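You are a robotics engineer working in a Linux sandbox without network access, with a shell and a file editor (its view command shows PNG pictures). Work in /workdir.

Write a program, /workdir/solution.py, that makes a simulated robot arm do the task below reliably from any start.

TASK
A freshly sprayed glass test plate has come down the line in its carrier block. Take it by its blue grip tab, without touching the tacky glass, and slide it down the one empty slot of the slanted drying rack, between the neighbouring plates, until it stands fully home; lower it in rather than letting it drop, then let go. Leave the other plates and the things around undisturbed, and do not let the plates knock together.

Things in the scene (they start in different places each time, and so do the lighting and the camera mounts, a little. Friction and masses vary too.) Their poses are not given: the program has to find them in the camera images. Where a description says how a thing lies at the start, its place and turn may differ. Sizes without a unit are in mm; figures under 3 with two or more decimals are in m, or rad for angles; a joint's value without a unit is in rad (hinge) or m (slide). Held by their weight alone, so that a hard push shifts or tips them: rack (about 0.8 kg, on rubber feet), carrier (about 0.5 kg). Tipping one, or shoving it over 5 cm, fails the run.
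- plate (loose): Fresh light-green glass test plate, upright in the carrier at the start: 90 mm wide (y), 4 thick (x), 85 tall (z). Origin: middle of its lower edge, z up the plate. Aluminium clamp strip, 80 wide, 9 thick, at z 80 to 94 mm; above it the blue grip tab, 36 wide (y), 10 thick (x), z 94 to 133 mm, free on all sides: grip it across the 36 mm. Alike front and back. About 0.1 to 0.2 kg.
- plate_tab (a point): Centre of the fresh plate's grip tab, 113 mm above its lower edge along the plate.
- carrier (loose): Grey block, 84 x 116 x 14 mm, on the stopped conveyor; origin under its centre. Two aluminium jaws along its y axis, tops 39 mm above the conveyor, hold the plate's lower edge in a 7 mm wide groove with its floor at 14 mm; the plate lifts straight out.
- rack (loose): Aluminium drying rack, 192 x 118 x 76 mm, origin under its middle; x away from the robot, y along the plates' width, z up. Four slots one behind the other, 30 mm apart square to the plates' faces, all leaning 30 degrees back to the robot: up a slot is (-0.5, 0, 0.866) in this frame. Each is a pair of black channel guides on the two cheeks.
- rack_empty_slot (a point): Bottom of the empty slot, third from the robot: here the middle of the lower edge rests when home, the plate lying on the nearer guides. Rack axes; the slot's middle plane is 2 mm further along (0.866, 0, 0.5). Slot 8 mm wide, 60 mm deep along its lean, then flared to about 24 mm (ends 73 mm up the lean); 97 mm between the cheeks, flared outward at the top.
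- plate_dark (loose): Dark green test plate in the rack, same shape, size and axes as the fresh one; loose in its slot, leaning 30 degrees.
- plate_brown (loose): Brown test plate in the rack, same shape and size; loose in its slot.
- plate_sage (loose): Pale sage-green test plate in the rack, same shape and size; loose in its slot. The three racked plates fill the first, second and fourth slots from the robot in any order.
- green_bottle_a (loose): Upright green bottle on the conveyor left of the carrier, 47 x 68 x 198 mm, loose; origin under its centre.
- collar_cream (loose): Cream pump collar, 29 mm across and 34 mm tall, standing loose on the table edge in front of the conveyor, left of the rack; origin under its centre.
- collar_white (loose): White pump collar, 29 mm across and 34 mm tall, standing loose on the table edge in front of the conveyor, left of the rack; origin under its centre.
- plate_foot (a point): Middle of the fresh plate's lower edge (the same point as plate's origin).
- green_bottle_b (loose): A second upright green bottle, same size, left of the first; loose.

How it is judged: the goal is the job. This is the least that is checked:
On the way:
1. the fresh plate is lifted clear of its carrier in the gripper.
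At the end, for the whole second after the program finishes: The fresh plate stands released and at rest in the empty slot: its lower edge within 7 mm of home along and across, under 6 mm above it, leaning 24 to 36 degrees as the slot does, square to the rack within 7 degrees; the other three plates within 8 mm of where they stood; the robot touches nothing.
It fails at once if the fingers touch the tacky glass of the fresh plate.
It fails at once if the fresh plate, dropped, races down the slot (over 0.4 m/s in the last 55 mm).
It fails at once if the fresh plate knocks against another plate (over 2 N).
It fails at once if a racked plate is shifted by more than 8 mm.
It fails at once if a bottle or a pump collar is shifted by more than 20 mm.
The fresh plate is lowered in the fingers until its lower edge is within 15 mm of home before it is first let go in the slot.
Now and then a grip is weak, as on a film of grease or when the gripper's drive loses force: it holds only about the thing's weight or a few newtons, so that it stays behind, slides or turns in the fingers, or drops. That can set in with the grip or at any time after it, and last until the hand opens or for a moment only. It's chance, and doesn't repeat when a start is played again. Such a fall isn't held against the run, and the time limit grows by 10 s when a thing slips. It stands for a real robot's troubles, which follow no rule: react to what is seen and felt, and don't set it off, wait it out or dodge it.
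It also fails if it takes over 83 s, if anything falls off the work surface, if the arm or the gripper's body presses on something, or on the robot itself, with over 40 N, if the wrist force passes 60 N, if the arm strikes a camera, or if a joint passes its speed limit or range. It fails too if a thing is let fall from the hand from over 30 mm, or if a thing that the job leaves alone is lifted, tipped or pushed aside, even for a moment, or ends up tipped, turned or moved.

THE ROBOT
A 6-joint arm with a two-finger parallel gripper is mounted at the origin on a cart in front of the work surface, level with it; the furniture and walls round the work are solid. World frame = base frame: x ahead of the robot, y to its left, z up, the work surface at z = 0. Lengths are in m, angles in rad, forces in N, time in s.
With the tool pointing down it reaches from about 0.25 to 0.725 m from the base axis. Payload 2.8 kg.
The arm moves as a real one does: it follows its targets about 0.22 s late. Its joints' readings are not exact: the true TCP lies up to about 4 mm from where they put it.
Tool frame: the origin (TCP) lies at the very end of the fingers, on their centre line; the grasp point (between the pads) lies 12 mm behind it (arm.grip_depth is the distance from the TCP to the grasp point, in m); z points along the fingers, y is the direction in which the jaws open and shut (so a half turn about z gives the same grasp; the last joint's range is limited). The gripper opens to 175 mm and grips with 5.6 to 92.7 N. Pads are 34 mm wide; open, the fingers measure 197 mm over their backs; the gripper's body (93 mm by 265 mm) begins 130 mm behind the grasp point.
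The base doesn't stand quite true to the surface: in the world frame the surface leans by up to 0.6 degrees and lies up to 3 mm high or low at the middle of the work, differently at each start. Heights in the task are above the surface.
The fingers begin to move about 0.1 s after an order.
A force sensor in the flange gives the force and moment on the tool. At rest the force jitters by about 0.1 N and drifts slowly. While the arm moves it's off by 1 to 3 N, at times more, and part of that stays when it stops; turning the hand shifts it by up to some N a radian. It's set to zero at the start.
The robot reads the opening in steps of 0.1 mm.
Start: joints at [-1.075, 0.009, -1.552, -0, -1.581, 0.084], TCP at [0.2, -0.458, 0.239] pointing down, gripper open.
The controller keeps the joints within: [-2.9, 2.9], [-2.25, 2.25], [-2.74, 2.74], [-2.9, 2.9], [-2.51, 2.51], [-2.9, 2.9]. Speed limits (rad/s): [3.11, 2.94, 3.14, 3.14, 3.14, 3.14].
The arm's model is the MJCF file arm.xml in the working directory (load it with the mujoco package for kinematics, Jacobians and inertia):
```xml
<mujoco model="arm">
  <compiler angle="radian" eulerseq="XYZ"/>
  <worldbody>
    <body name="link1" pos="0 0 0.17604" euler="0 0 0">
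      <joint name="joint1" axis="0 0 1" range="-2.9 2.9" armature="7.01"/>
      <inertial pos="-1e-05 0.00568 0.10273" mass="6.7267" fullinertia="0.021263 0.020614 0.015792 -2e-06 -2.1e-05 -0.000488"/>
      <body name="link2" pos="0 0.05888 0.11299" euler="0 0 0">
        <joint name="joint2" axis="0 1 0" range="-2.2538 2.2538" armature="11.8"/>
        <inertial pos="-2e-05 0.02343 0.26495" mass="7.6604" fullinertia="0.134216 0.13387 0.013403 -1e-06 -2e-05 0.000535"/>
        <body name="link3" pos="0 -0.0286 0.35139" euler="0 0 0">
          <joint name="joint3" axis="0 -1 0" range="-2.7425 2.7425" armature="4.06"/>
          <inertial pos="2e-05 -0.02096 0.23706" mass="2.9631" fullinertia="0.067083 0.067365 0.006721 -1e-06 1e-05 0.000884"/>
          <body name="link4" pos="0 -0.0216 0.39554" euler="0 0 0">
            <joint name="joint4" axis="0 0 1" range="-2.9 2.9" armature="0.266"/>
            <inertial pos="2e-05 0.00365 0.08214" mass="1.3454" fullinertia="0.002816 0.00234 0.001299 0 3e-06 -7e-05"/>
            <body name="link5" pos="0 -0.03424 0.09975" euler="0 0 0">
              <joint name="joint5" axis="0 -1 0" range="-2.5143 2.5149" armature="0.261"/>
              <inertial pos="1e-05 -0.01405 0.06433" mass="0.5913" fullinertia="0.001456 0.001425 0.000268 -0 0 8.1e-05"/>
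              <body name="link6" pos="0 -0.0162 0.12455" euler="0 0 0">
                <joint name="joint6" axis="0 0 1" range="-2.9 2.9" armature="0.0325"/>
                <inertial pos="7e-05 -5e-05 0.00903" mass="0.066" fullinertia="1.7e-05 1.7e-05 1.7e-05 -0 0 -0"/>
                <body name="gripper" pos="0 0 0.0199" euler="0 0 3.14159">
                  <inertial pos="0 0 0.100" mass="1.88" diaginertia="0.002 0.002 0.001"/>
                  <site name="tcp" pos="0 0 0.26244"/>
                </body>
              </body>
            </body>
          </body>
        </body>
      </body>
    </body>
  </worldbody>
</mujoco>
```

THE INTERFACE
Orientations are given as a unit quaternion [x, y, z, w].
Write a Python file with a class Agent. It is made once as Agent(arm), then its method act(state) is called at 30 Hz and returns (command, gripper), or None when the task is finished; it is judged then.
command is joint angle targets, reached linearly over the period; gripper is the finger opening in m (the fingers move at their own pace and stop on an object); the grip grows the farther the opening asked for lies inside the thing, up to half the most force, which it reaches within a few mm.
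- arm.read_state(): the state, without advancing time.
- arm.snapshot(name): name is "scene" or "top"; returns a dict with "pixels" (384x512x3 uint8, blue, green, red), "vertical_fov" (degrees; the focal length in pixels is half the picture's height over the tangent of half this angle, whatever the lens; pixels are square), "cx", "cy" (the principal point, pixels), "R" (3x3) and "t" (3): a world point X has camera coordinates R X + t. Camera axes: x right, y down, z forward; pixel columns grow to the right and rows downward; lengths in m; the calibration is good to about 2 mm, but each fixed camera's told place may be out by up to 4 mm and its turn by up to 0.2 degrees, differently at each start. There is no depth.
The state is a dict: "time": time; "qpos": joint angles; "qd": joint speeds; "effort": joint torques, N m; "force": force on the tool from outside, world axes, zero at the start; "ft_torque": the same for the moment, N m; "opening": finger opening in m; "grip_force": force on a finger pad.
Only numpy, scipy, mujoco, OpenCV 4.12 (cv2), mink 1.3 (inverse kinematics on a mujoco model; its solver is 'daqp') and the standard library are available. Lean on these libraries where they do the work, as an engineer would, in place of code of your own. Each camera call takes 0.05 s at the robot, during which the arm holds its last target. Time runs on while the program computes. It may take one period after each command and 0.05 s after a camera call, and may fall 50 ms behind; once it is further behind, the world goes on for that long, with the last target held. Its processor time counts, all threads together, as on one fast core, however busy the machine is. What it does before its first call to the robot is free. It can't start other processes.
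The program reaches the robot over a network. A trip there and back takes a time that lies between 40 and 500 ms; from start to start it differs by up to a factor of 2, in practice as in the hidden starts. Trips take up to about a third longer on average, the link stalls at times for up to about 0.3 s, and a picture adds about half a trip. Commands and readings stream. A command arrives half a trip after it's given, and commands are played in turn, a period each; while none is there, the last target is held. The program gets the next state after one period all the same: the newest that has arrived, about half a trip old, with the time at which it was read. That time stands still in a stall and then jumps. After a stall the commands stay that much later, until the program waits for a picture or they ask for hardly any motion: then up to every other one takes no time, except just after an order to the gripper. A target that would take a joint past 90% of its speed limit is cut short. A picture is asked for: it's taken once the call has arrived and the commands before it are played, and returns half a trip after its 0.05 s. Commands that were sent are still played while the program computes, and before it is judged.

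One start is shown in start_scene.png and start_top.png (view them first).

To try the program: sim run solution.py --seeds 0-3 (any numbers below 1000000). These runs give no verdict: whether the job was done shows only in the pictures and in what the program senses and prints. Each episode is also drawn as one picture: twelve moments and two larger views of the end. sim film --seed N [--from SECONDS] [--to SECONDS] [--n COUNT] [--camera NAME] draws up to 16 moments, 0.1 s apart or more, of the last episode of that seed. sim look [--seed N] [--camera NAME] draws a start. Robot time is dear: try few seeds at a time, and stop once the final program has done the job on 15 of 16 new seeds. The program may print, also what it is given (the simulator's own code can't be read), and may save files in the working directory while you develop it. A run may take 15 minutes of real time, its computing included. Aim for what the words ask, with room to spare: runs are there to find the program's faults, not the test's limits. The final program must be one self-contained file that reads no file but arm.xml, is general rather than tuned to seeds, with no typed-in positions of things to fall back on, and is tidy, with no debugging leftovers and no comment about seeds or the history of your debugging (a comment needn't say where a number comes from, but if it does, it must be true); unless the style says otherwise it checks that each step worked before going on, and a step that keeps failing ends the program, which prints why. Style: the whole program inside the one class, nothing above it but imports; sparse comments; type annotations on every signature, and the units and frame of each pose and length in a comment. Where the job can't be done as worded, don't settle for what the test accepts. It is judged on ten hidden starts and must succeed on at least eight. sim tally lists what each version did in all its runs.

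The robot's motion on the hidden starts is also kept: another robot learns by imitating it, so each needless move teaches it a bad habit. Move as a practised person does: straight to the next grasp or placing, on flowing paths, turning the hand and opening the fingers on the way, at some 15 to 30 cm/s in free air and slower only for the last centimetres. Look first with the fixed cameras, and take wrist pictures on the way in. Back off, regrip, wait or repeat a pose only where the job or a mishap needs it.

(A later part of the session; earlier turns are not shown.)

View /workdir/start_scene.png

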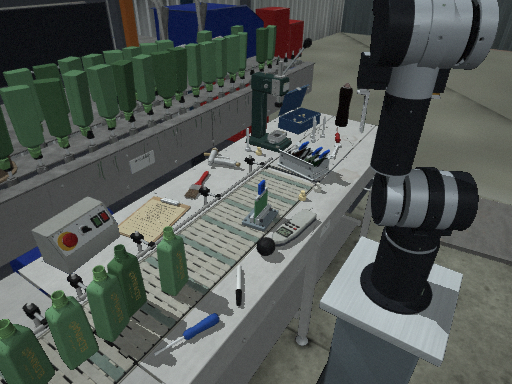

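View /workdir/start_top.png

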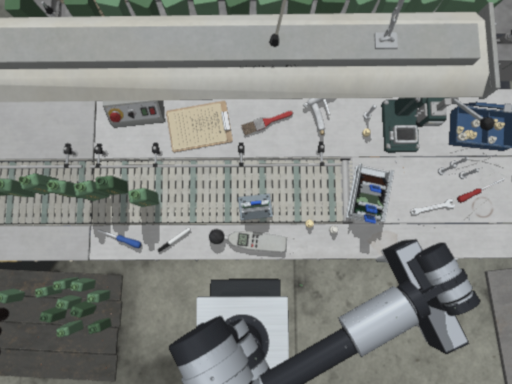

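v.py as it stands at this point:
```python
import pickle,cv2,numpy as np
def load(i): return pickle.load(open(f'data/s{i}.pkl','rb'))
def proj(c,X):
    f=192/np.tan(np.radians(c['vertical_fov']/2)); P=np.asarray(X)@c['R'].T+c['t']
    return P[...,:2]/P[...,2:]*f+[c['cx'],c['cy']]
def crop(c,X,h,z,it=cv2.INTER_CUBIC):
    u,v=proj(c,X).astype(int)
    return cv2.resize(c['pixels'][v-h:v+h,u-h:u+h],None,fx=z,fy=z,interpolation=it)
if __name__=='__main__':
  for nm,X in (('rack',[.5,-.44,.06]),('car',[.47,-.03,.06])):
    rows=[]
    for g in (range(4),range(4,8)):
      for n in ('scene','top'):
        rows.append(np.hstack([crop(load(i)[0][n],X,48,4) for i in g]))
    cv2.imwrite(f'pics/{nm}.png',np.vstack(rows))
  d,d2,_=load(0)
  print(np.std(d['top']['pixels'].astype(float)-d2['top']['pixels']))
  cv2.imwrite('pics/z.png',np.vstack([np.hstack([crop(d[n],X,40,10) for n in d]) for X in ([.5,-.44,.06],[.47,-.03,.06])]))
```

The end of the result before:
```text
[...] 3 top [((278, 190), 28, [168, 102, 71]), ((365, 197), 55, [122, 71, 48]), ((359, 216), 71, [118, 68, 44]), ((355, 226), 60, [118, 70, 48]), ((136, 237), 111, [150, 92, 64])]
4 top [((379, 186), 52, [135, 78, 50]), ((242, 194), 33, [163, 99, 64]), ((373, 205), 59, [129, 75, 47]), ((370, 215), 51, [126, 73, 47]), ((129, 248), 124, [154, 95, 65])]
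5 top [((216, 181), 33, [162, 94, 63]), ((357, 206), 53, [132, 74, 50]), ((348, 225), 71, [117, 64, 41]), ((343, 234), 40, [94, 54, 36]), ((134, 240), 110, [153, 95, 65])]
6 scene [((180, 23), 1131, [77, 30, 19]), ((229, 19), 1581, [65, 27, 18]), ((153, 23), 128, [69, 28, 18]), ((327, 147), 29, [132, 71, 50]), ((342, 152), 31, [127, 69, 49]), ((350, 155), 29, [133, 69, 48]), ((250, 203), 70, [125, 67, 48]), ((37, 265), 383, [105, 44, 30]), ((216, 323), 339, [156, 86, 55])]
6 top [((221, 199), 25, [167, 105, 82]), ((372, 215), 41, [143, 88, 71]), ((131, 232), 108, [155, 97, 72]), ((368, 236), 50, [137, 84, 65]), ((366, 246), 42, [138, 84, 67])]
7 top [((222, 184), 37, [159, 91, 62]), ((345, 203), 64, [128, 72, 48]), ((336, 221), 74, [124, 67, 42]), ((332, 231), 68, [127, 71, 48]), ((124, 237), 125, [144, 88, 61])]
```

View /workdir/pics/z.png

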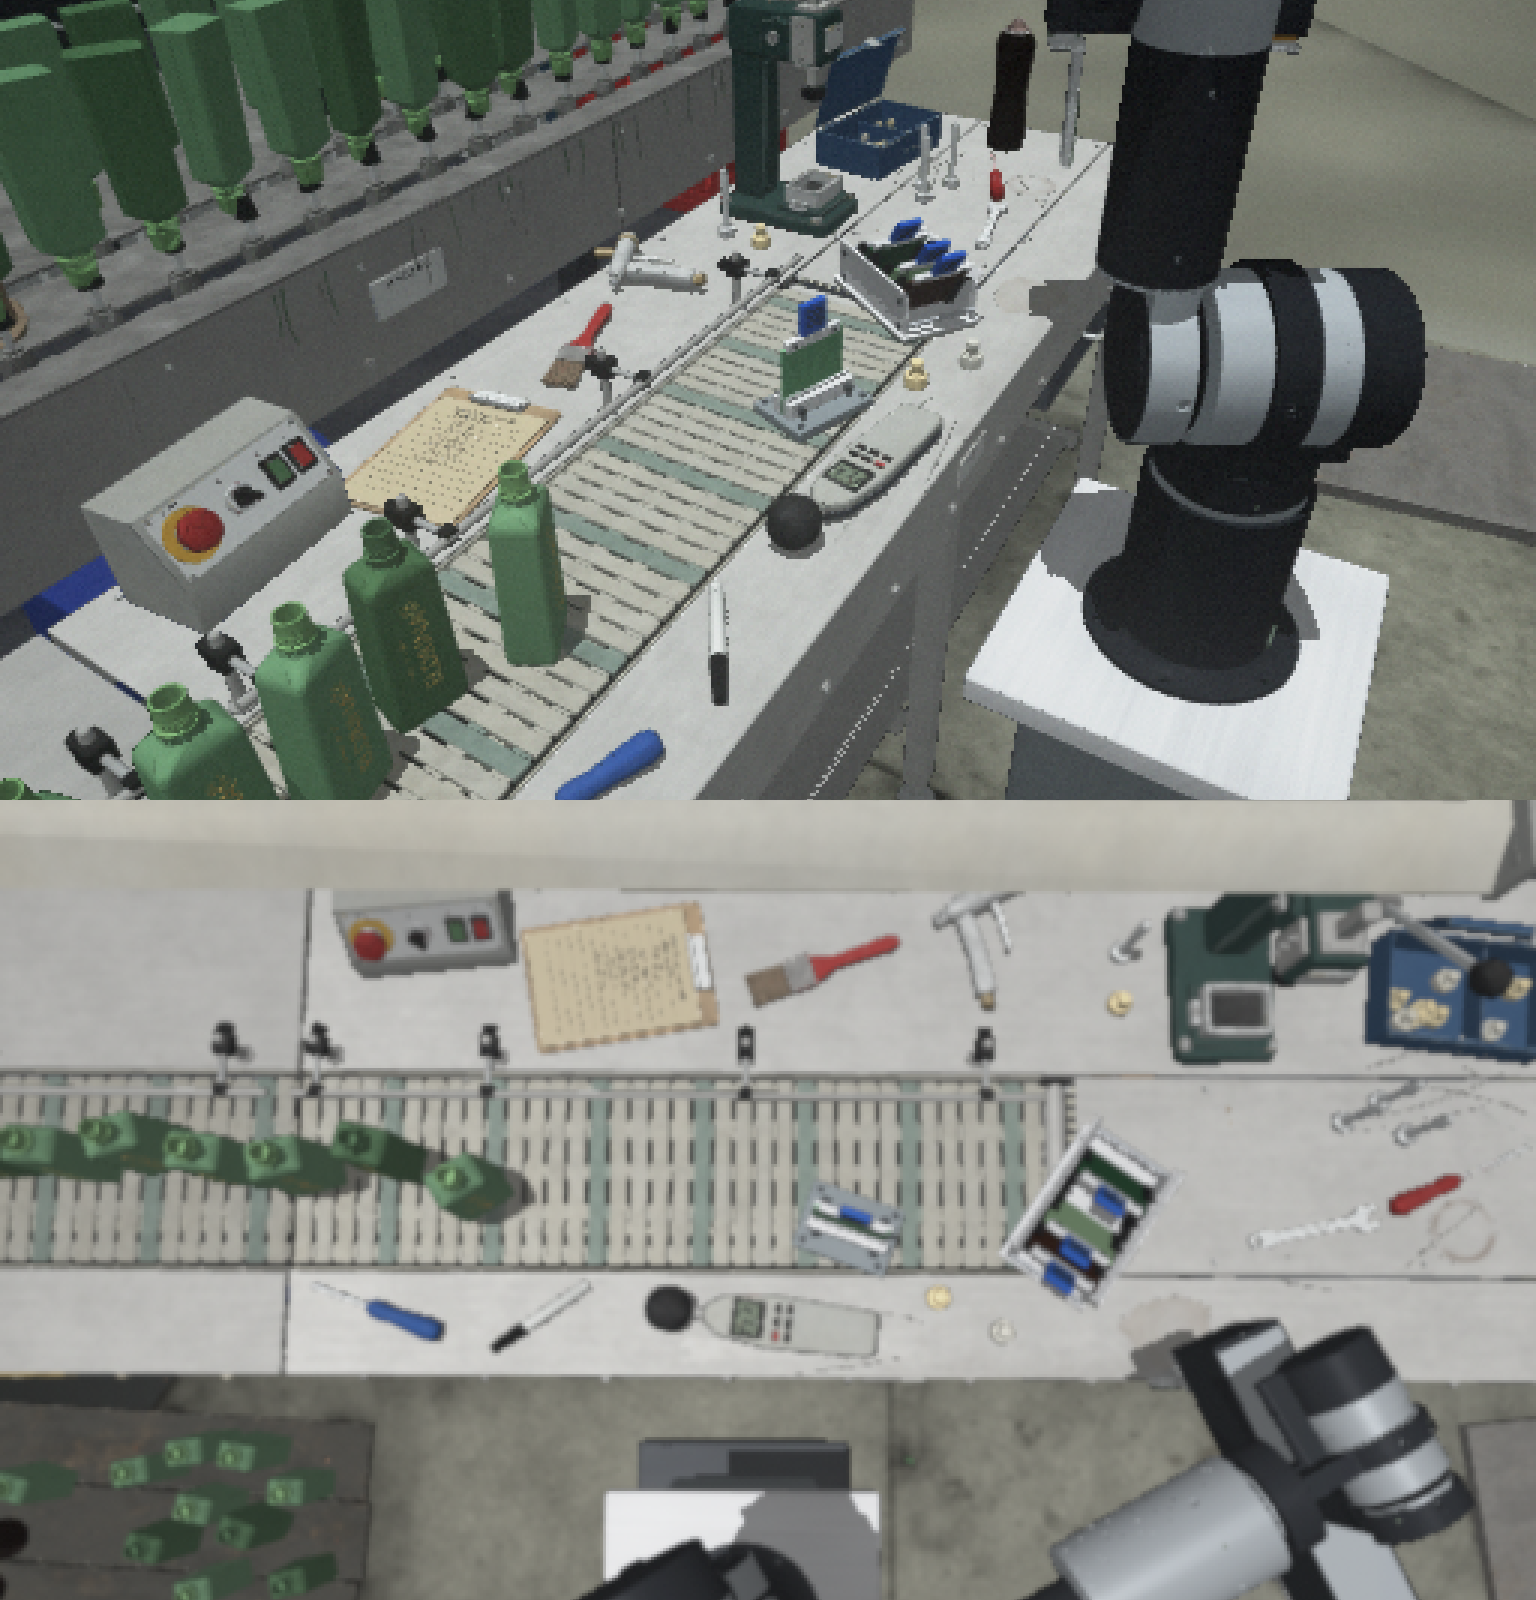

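```bash
cd /workdir; cat > vis.py <<'E'
import itertools, time
import cv2, numpy as np
from scipy.spatial.transform import Rotation as Rot
from scipy import sparse
cv2.setNumThreads(1)
class V:
    SUB=3
    MIX=np.array([[1,-1,0],[0,-1,1],[.2,.2,.2]],np.float32)
    @staticmethod
    def pose(p=(0,0,0),r=(0,0,0)):
        T=np.eye(4); T[:3,:3]=Rot.from_rotvec(r).as_matrix(); T[:3,3]=p; return T
    @staticmethod
    def gap(A,B):
        D=np.linalg.solve(A,B); return np.r_[D[:3,3],Rot.from_matrix(D[:3,:3]).as_rotvec()]
    def box(s,c,size): return s.pose(np.array(c)/1000),np.array(size)/2000
    def view(s,shot,name):
        f=shot['pixels'].shape[0]/2/np.tan(np.radians(shot['vertical_fov']/2))
        K=np.array([[f,0,shot['cx']],[0,f,shot['cy']],[0,0,1]])
        px=shot['pixels'].astype(np.float32)
        if name=='scene': px=cv2.GaussianBlur(px,(5,5),.7)
        return dict(px=px,M=K@shot['R'],eye=-shot['R'].T@shot['t'],shift=np.zeros(2))
    def proj(s,v,X):
        h=(X-v['eye'])@v['M'].T; return h[...,:2]/h[...,2:]+v['shift']
    def rays(s,v,uv):
        uv=uv-v['shift']; I=np.linalg.inv(v['M']); return uv@I[:,:2].T+I[:,2]
    def at_height(s,v,uv,z):
        d=s.rays(v,uv); return v['eye']+d*(z-v['eye'][2])/d[...,2:]
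    def blobs(s,v):
        p=v['px']; b=p[...,0]-np.maximum(p[...,1],p[...,2])
        m=((b>28)&(b>.28*p[...,0])).astype(np.uint8)
        k,l,st,ce=cv2.connectedComponentsWithStats(m,connectivity=4)
        return ce[(st[:,4]>10)&(st[:,4]<200)],m
    C=np.array(list(itertools.product((-1,1),repeat=3)))
    def render(s,v,boxes,lo,hi):
        n=s.SUB; w,h=(hi-lo)*n
        grid=np.stack(np.meshgrid(np.arange(w),np.arange(h)),-1)
        rays=s.rays(v,lo+(grid+.5)/n-.5).astype(np.float32)
        depth=np.full((h,w),9,np.float32); face=np.zeros((h,w),int)
        for i,(T,half) in enumerate(boxes):
            uv=(s.proj(v,s.C*half@T[:3,:3].T+T[:3,3])-lo+.5)*n
            a=np.clip(uv.min(0),0,None).astype(int); b=np.clip(uv.max(0)+1,0,None).astype(int)
            sl=np.s_[a[1]:b[1],a[0]:b[0]]
            inv=1/(np.tensordot(T[:3,:3].astype(np.float32),rays[sl],(0,2))+1e-12)
            mid=((T[:3,3]-v['eye'])@T[:3,:3]).astype(np.float32)[:,None,None]*inv
            r=half.astype(np.float32)[:,None,None]*abs(inv)
            en=mid-r; near=en.max(0)
            hit=(near<(mid+r).min(0))&(near<depth[sl])
            depth[sl][hit]=near[hit]; face[sl][hit]=1+3*i+en[:,hit].argmax(0)
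        return face,depth,rays
    def soften(s,img):
        return cv2.GaussianBlur(img.astype(np.float32),(5,5),.7,borderType=cv2.BORDER_REPLICATE)
    def compare(s,v,poses,shapes,lo,hi):
        n=s.SUB; w,h=hi-lo
        boxes=[(P@T,hf) for P,sh in zip(poses,shapes) for T,hf in sh]
        body=np.r_[0,np.repeat(np.arange(len(shapes)),[3*len(x) for x in shapes])]
        face,depth,rays=s.render(v,boxes,lo,hi)
        cell=(np.arange(h*n)//n*w)[:,None]+np.arange(w*n)//n
        k=len(body)
        cover=s.soften(np.bincount((cell*k+face).ravel(),minlength=h*w*k).reshape(h,w,k))/n**2
        seen=v['px'][lo[1]:hi[1],lo[0]:hi[0]]@s.MIX.T
        clear=cover[...,:1]**30+1e-9
        back=cv2.GaussianBlur(seen*clear,(0,0),1.3)/cv2.GaussianBlur(clear,(0,0),1.3)[...,None]
        y=(seen-cover[...,:1]*back).reshape(-1,3); A=cover.reshape(-1,k)[:,1:]
        wt=np.ones((h*w,1),np.float32)
        for _ in range(3):
            col=np.linalg.solve((A*wt).T@A+.02*np.eye(k-1),(A*wt).T@y+.02*seen.mean((0,1)))
            res=y-A@col.astype(np.float32); wt=1/(1+(res**2).sum(1,keepdims=True)/10**2)
        paint=np.where(face[...,None]>0,col[face-1],back.reshape(-1,3)[cell])
        m=6*len(poses)+2; J=np.zeros((h*w,3,m),np.float32); P=np.array(poses)
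        for ax,(dy,dx) in enumerate(((0,1),(1,0))):
            r,c=np.nonzero(face[dy:,dx:]!=face[:h*n-dy,:w*n-dx])
            step=(paint[r,c]-paint[r+dy,c+dx])/n
            sec=depth[r+dy,c+dx]<depth[r,c]; o=(r+dy*sec,c+dx*sec)
            d,z,b=rays[o],depth[o][:,None],body[face[o]]
            g=(v['M'][ax]-(d@v['M'][ax])[:,None]*v['M'][2])/z
            tw=np.stack([g,np.cross(v['eye']+d*z-P[b,:3,3],g)],1)@P[b,:3,:3]
            flow=np.zeros((len(r),m)); flow[np.arange(len(r))[:,None],6*b[:,None]+np.arange(6)]=tw.reshape(-1,6); flow[:,ax-2]=1
            S=sparse.coo_matrix((np.full(2*len(r),.5),(np.r_[cell[r,c],cell[r+dy,c+dx]],np.tile(np.arange(len(r)),2))),(h*w,len(r)))
            J+=(S@(step[:,:,None]*flow[:,None]).reshape(len(r),3*m)).reshape(J.shape)
        J=s.soften(J.reshape(h,w,-1)).reshape(-1,m); W=np.repeat(wt,3,0)/15**2
        I=np.linalg.inv(s.MIX).T
        v['dbg']=(seen@I,(seen-res.reshape(h,w,3))@I,paint@I)
        inside=A.sum(1)
        v['cost']=float((-np.log(wt[:,0])*inside).sum()/inside.sum())
        return (J*W).T@J,(J*W).T@res.ravel()
    def fit(s,views,poses,shapes,sigmas,shift_sigma,iters=10,focus=None):
        start=list(poses); poses=list(poses); m=6*len(poses); sh0=np.concatenate([v['shift'] for v in views])
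        prior=1/np.r_[np.concatenate(sigmas),[shift_sigma]*2*len(views)]**2
        for it in range(iters):
            H=np.diag(prior); g=-prior*np.r_[np.concatenate([s.gap(a,b) for a,b in zip(start,poses)]),np.concatenate([v['shift'] for v in views])-sh0]
            X=np.concatenate([s.C*hf@(P@T)[:3,:3].T+(P@T)[:3,3] for P,sh in zip(poses[:focus],shapes) for T,hf in sh])
            for i,v in enumerate(views):
                uv=s.proj(v,X); lo=uv.min(0).astype(int)-4; hi=uv.max(0).astype(int)+6
                a,b=s.compare(v,poses,shapes,lo,hi); ix=np.r_[:m,m+2*i,m+2*i+1]
                H[np.ix_(ix,ix)]+=a; g[ix]+=b
            d=np.linalg.solve(H,g)*1.3
            poses=[P@s.pose(d[6*i:6*i+3],d[6*i+3:6*i+6]) for i,P in enumerate(poses)]
            for i,v in enumerate(views): v['shift']=v['shift']+d[m+2*i:m+2*i+2]
            s.its=it+1
            if d@H@d<.3: break
        s.sd=np.sqrt(np.diag(np.linalg.inv(H)))
        return poses
    def __init__(s):
        s.plate=[s.box((0,0,42.5),(4,90,85)),s.box((0,0,87),(9,80,14)),s.box((0,0,113.5),(10,36,39)),s.box((0,0,114),(10.4,26,22))]
        s.lean=s.pose(r=(0,-np.pi/6,0))
        s.slots=[s.pose((k*.03464,0,0))@s.lean for k in (-2,-1,1)]
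        s.racked=[(S@T,h) for S in s.slots for T,h in s.plate]
        s.carrier=[s.box((0,0,7),(84,116,14)),s.box((9.5,0,26.5),(12,100,25)),s.box((-9.5,0,26.5),(12,100,25))]
    def coarse(s,sc,top):
        uv,_=s.blobs(top); _,m=s.blobs(sc); m=cv2.dilate(m,np.ones((7,7),np.uint8))
        def ok(X):
            u,v=s.proj(sc,X).round().astype(int); return 0<=u<512 and 0<=v<384 and m[v,u]
        P=s.at_height(top,uv,.11); best=[]
        for a,b,c in itertools.permutations(range(len(P)),3):
            best.append((abs(np.linalg.norm(P[c]-P[a])-.1039)+np.linalg.norm(P[b]-(2*P[a]+P[c])/3),a,b,c))
        e,a,b,c=min(best); d=P[c]-P[a]
        rack=s.pose((P[a]+2*P[c])/3,(0,0,np.arctan2(d[1],d[0])))@s.pose((.057,0,-.1))
        Q=s.at_height(top,uv,.135); j=[j for j in range(len(P)) if j not in (a,b,c) and ok(Q[j])][0]
        u,v=uv[j].round().astype(int); p=top['px'][v-9:v+10,u-9:u+10]; mo=cv2.moments(np.clip(p[...,0]-p[...,1:].max(2)-20,0,None))
        ang=.5*np.arctan2(2*mo['mu11'],mo['mu20']-mo['mu02']); d=s.at_height(top,uv[j]+[np.cos(ang),np.sin(ang)],.135)-Q[j]
        return rack,s.pose((*Q[j][:2],.014),(0,0,np.arctan(-d[0]/d[1])))
def tile(v,sz=260):
    return np.hstack([cv2.resize(np.clip(x,0,255).astype(np.uint8),(sz,sz),interpolation=cv2.INTER_CUBIC) for x in v['dbg']])
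U=np.r_[[1000]*3,[57.3]*3]
def sg(*a): return np.array(a)/U
np.set_printoptions(precision=1,suppress=True,linewidth=200)
if __name__=='__main__':
    from v import load
    s=V(); r1=[];r2=[]
    for i in range(8):
        d=load(i)[0]; vs=[s.view(d[n],n) for n in d]
        rack,pl=s.coarse(*vs); t=time.process_time()
        R,=s.fit(vs,[rack],[s.racked],[sg(20,20,10,.4,.4,10)],.8,20)
        print(i,'rack',s.gap(np.eye(4),R)*U,s.gap(rack,R)*U,[v['shift'] for v in vs],s.its,round(time.process_time()-t,2))
        r1.append(np.hstack([tile(v) for v in vs]))
        Ps=s.fit(vs,[R@S for S in s.slots],[s.plate]*3,[sg(3,3,3,1,3,3)]*3,.01,20)
        print('   ',*[s.gap(R@S,P)*U for S,P in zip(s.slots,Ps)])
        vs=[s.view(d[n],n) for n in d]
        P,Cc=s.fit(vs,[pl,pl@s.pose((0,0,-.014))],[s.plate,s.carrier],[sg(20,20,2,.4,4,10),sg(20,20,2,.4,.4,10)],.8,20)
        print('    plate',s.gap(np.eye(4),P)*U,s.gap(Cc,P)*U,[v['shift'] for v in vs],s.its)
        r2.append(np.hstack([tile(v) for v in vs]))
    cv2.imwrite('pics/a.png',np.vstack(r1[:3]+r2[:3]))
E
OPENBLAS_NUM_THREADS=1 python vis.py
```

View /workdir/pics/a.png

```text
0 rack [ 498.7 -423.7   10.2   -1.    -2.1  -34.6] [ 3.2 -2.8  0.2 -0.3 -2.3  0. ] [array([1.1, 0.5]), array([ 0.1, -1.4])] 16 0.2
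    [ 2.7 -1.3  1.5 -0.6 -1.2  0.1] [ 0.2  1.2 -0.6  0.5 -0.3 -0.2] [-0.4 -1.1 -3.3 -0.5 -0.6  0.1]
    plate [ 459.3 -125.9   13.3   -0.2   -0.9  -19.1] [ 3.1  0.7 14.6 -0.1 -0.8  0.7] [array([1.1, 0.6]), array([-0.9, -0.8])] 20
1 rack [ 483.7 -416.5    4.8   -0.6   -1.4  -19. ] [ 6.3  0.4 -5.2 -0.3 -1.5  1.1] [array([-0.6, -0.3]), array([0.1, 0.2])] 10 0.13
    [ 2.8  0.4  1.6 -0.4 -0.9  1.2] [ 1.   0.6  0.1  0.3 -0.6  0. ] [ 0.1 -1.7 -1.9 -0.5 -0.6  0.8]
    plate [508.1  69.4  13.    0.2   0.1  18.3] [ 1.5  0.1 13.6  0.1  0.5  0.4] [array([-0.4,  0.3]), array([-0.5,  0.5])] 9
2 rack [ 464.3 -451.     1.5   -1.2   -2.1  -30.2] [ 6.9 -1.1 -8.5 -0.6 -2.3  1. ] [array([-0.1, -0.1]), array([ 0.4, -0.7])] 20 0.23
    [ 1.8 -0.7 -3.   0.1 -1.5  0.2] [-1.5 -1.1 -5.2  0.2 -0.5 -0.1] [-2.  -1.7 -7.  -0.1 -0.5 -0.4]
    plate [508.8 -75.9  12.9   0.4   0.7 -15.7] [-2.1  2.5 15.8  0.   1.   0.4] [array([-0.1,  1.9]), array([-0. , -0.3])] 20
3 rack [ 491.2 -412.3   11.3   -0.6   -2.3  -19.1] [ 5.2  2.5  1.3 -0.2 -2.4  1. ] [array([-0.9,  0.6]), array([ 0.8, -0.4])] 14 0.17
    [-0.9 -1.3  1.8 -1.   0.8  0. ] [ 0.7  1.6 -0.1  1.1 -0.6 -0.7] [-0.2 -2.  -2.4 -0.9 -0.5  0. ]
    plate [ 491.5 -110.9   13.1   -0.    -1.1    3.7] [ 1.3  0.3 14.2 -0.  -0.8  0.7] [array([-0.6,  0.4]), array([0.1, 0.5])] 7
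4 rack [ 547.2 -472.1   12.2   -0.8   -1.6  -20.8] [ 6.6  1.7  2.2 -0.5 -1.7  0.2] [array([-1. , -0.9]), array([0.4, 0.3])] 18 0.2
    [ 1.5 -1.2  1.5 -0.7 -0.4 -0.1] [ 0.9 -0.2  0.2 -0.1 -0.5  0.2] [-0.3 -1.7 -1.8 -0.7 -0.4 -0.1]
    plate [507.2  -7.   13.9  -0.3  -0.2 -16.8] [ 1.5 -0.7 14.7 -0.3 -0.2  0.4] [array([-0.7, -0.6]), array([-0.6,  1.2])] 10
5 rack [ 466.9 -398.7    6.5   -1.    -1.7  -28.2] [ 8.7  1.7 -3.5 -0.6 -1.9  0.6] [array([-0.9, -0.4]), array([0.4, 0.5])] 12 0.13
    [ 4.7 -2.6  2.  -1.6 -2.2 -0.8] [ 1.6  0.4  1.6  0.1 -0.6  0.2] [-0.6 -0.5 -2.6 -0.1 -0.2 -0.2]
    plate [536.7  88.3  12.8   0.   -0.6  -8.3] [ 0.9 -0.4 14.5 -0.3 -0.6  0.1] [array([-1. ,  0.5]), array([-0.9,  1.5])] 12
6 rack [ 444.3 -445.3   12.9   -0.2   -1.   -10.4] [ 5.3  3.2  2.9 -0.1 -1.1  0.9] [array([-0.6,  0.4]), array([ 0.3, -0. ])] 16 0.2
    [-0.6 -0.7  0.8 -0.7  0.4 -0. ] [ 2.1  1.7  0.9  0.9 -1.  -0.9] [ 2.2 -0.9 -0.6 -0.6 -1.4  0.8]
    plate [459.4  61.7  14.2  -0.   -0.1  -4.8] [ 2.9  0.2 14.5 -0.2 -0.1 -0.2] [array([-0.5, -0.2]), array([-0.4,  0.9])] 8
7 rack [ 465.8 -371.5    6.1   -0.7   -2.   -26.5] [ 3.4 -1.2 -3.9 -0.2 -2.1  0.1] [array([0.4, 0.4]), array([ 0.1, -1.1])] 20 0.24
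    [ 0.6 -1.2  0.9 -0.4 -0.1 -0.5] [ 0.8 -0.3  0.5 -0.5 -0.6  0.2] [-0.   0.7 -2.3  0.6 -0.5 -0.4]
    plate [511.1  44.9  12.8   0.1  -1.1 -11. ] [ 2.   2.5 14.7 -0.1 -0.9  0.1] [array([0.3, 1.2]), array([-1.2,  0.1])] 9
```

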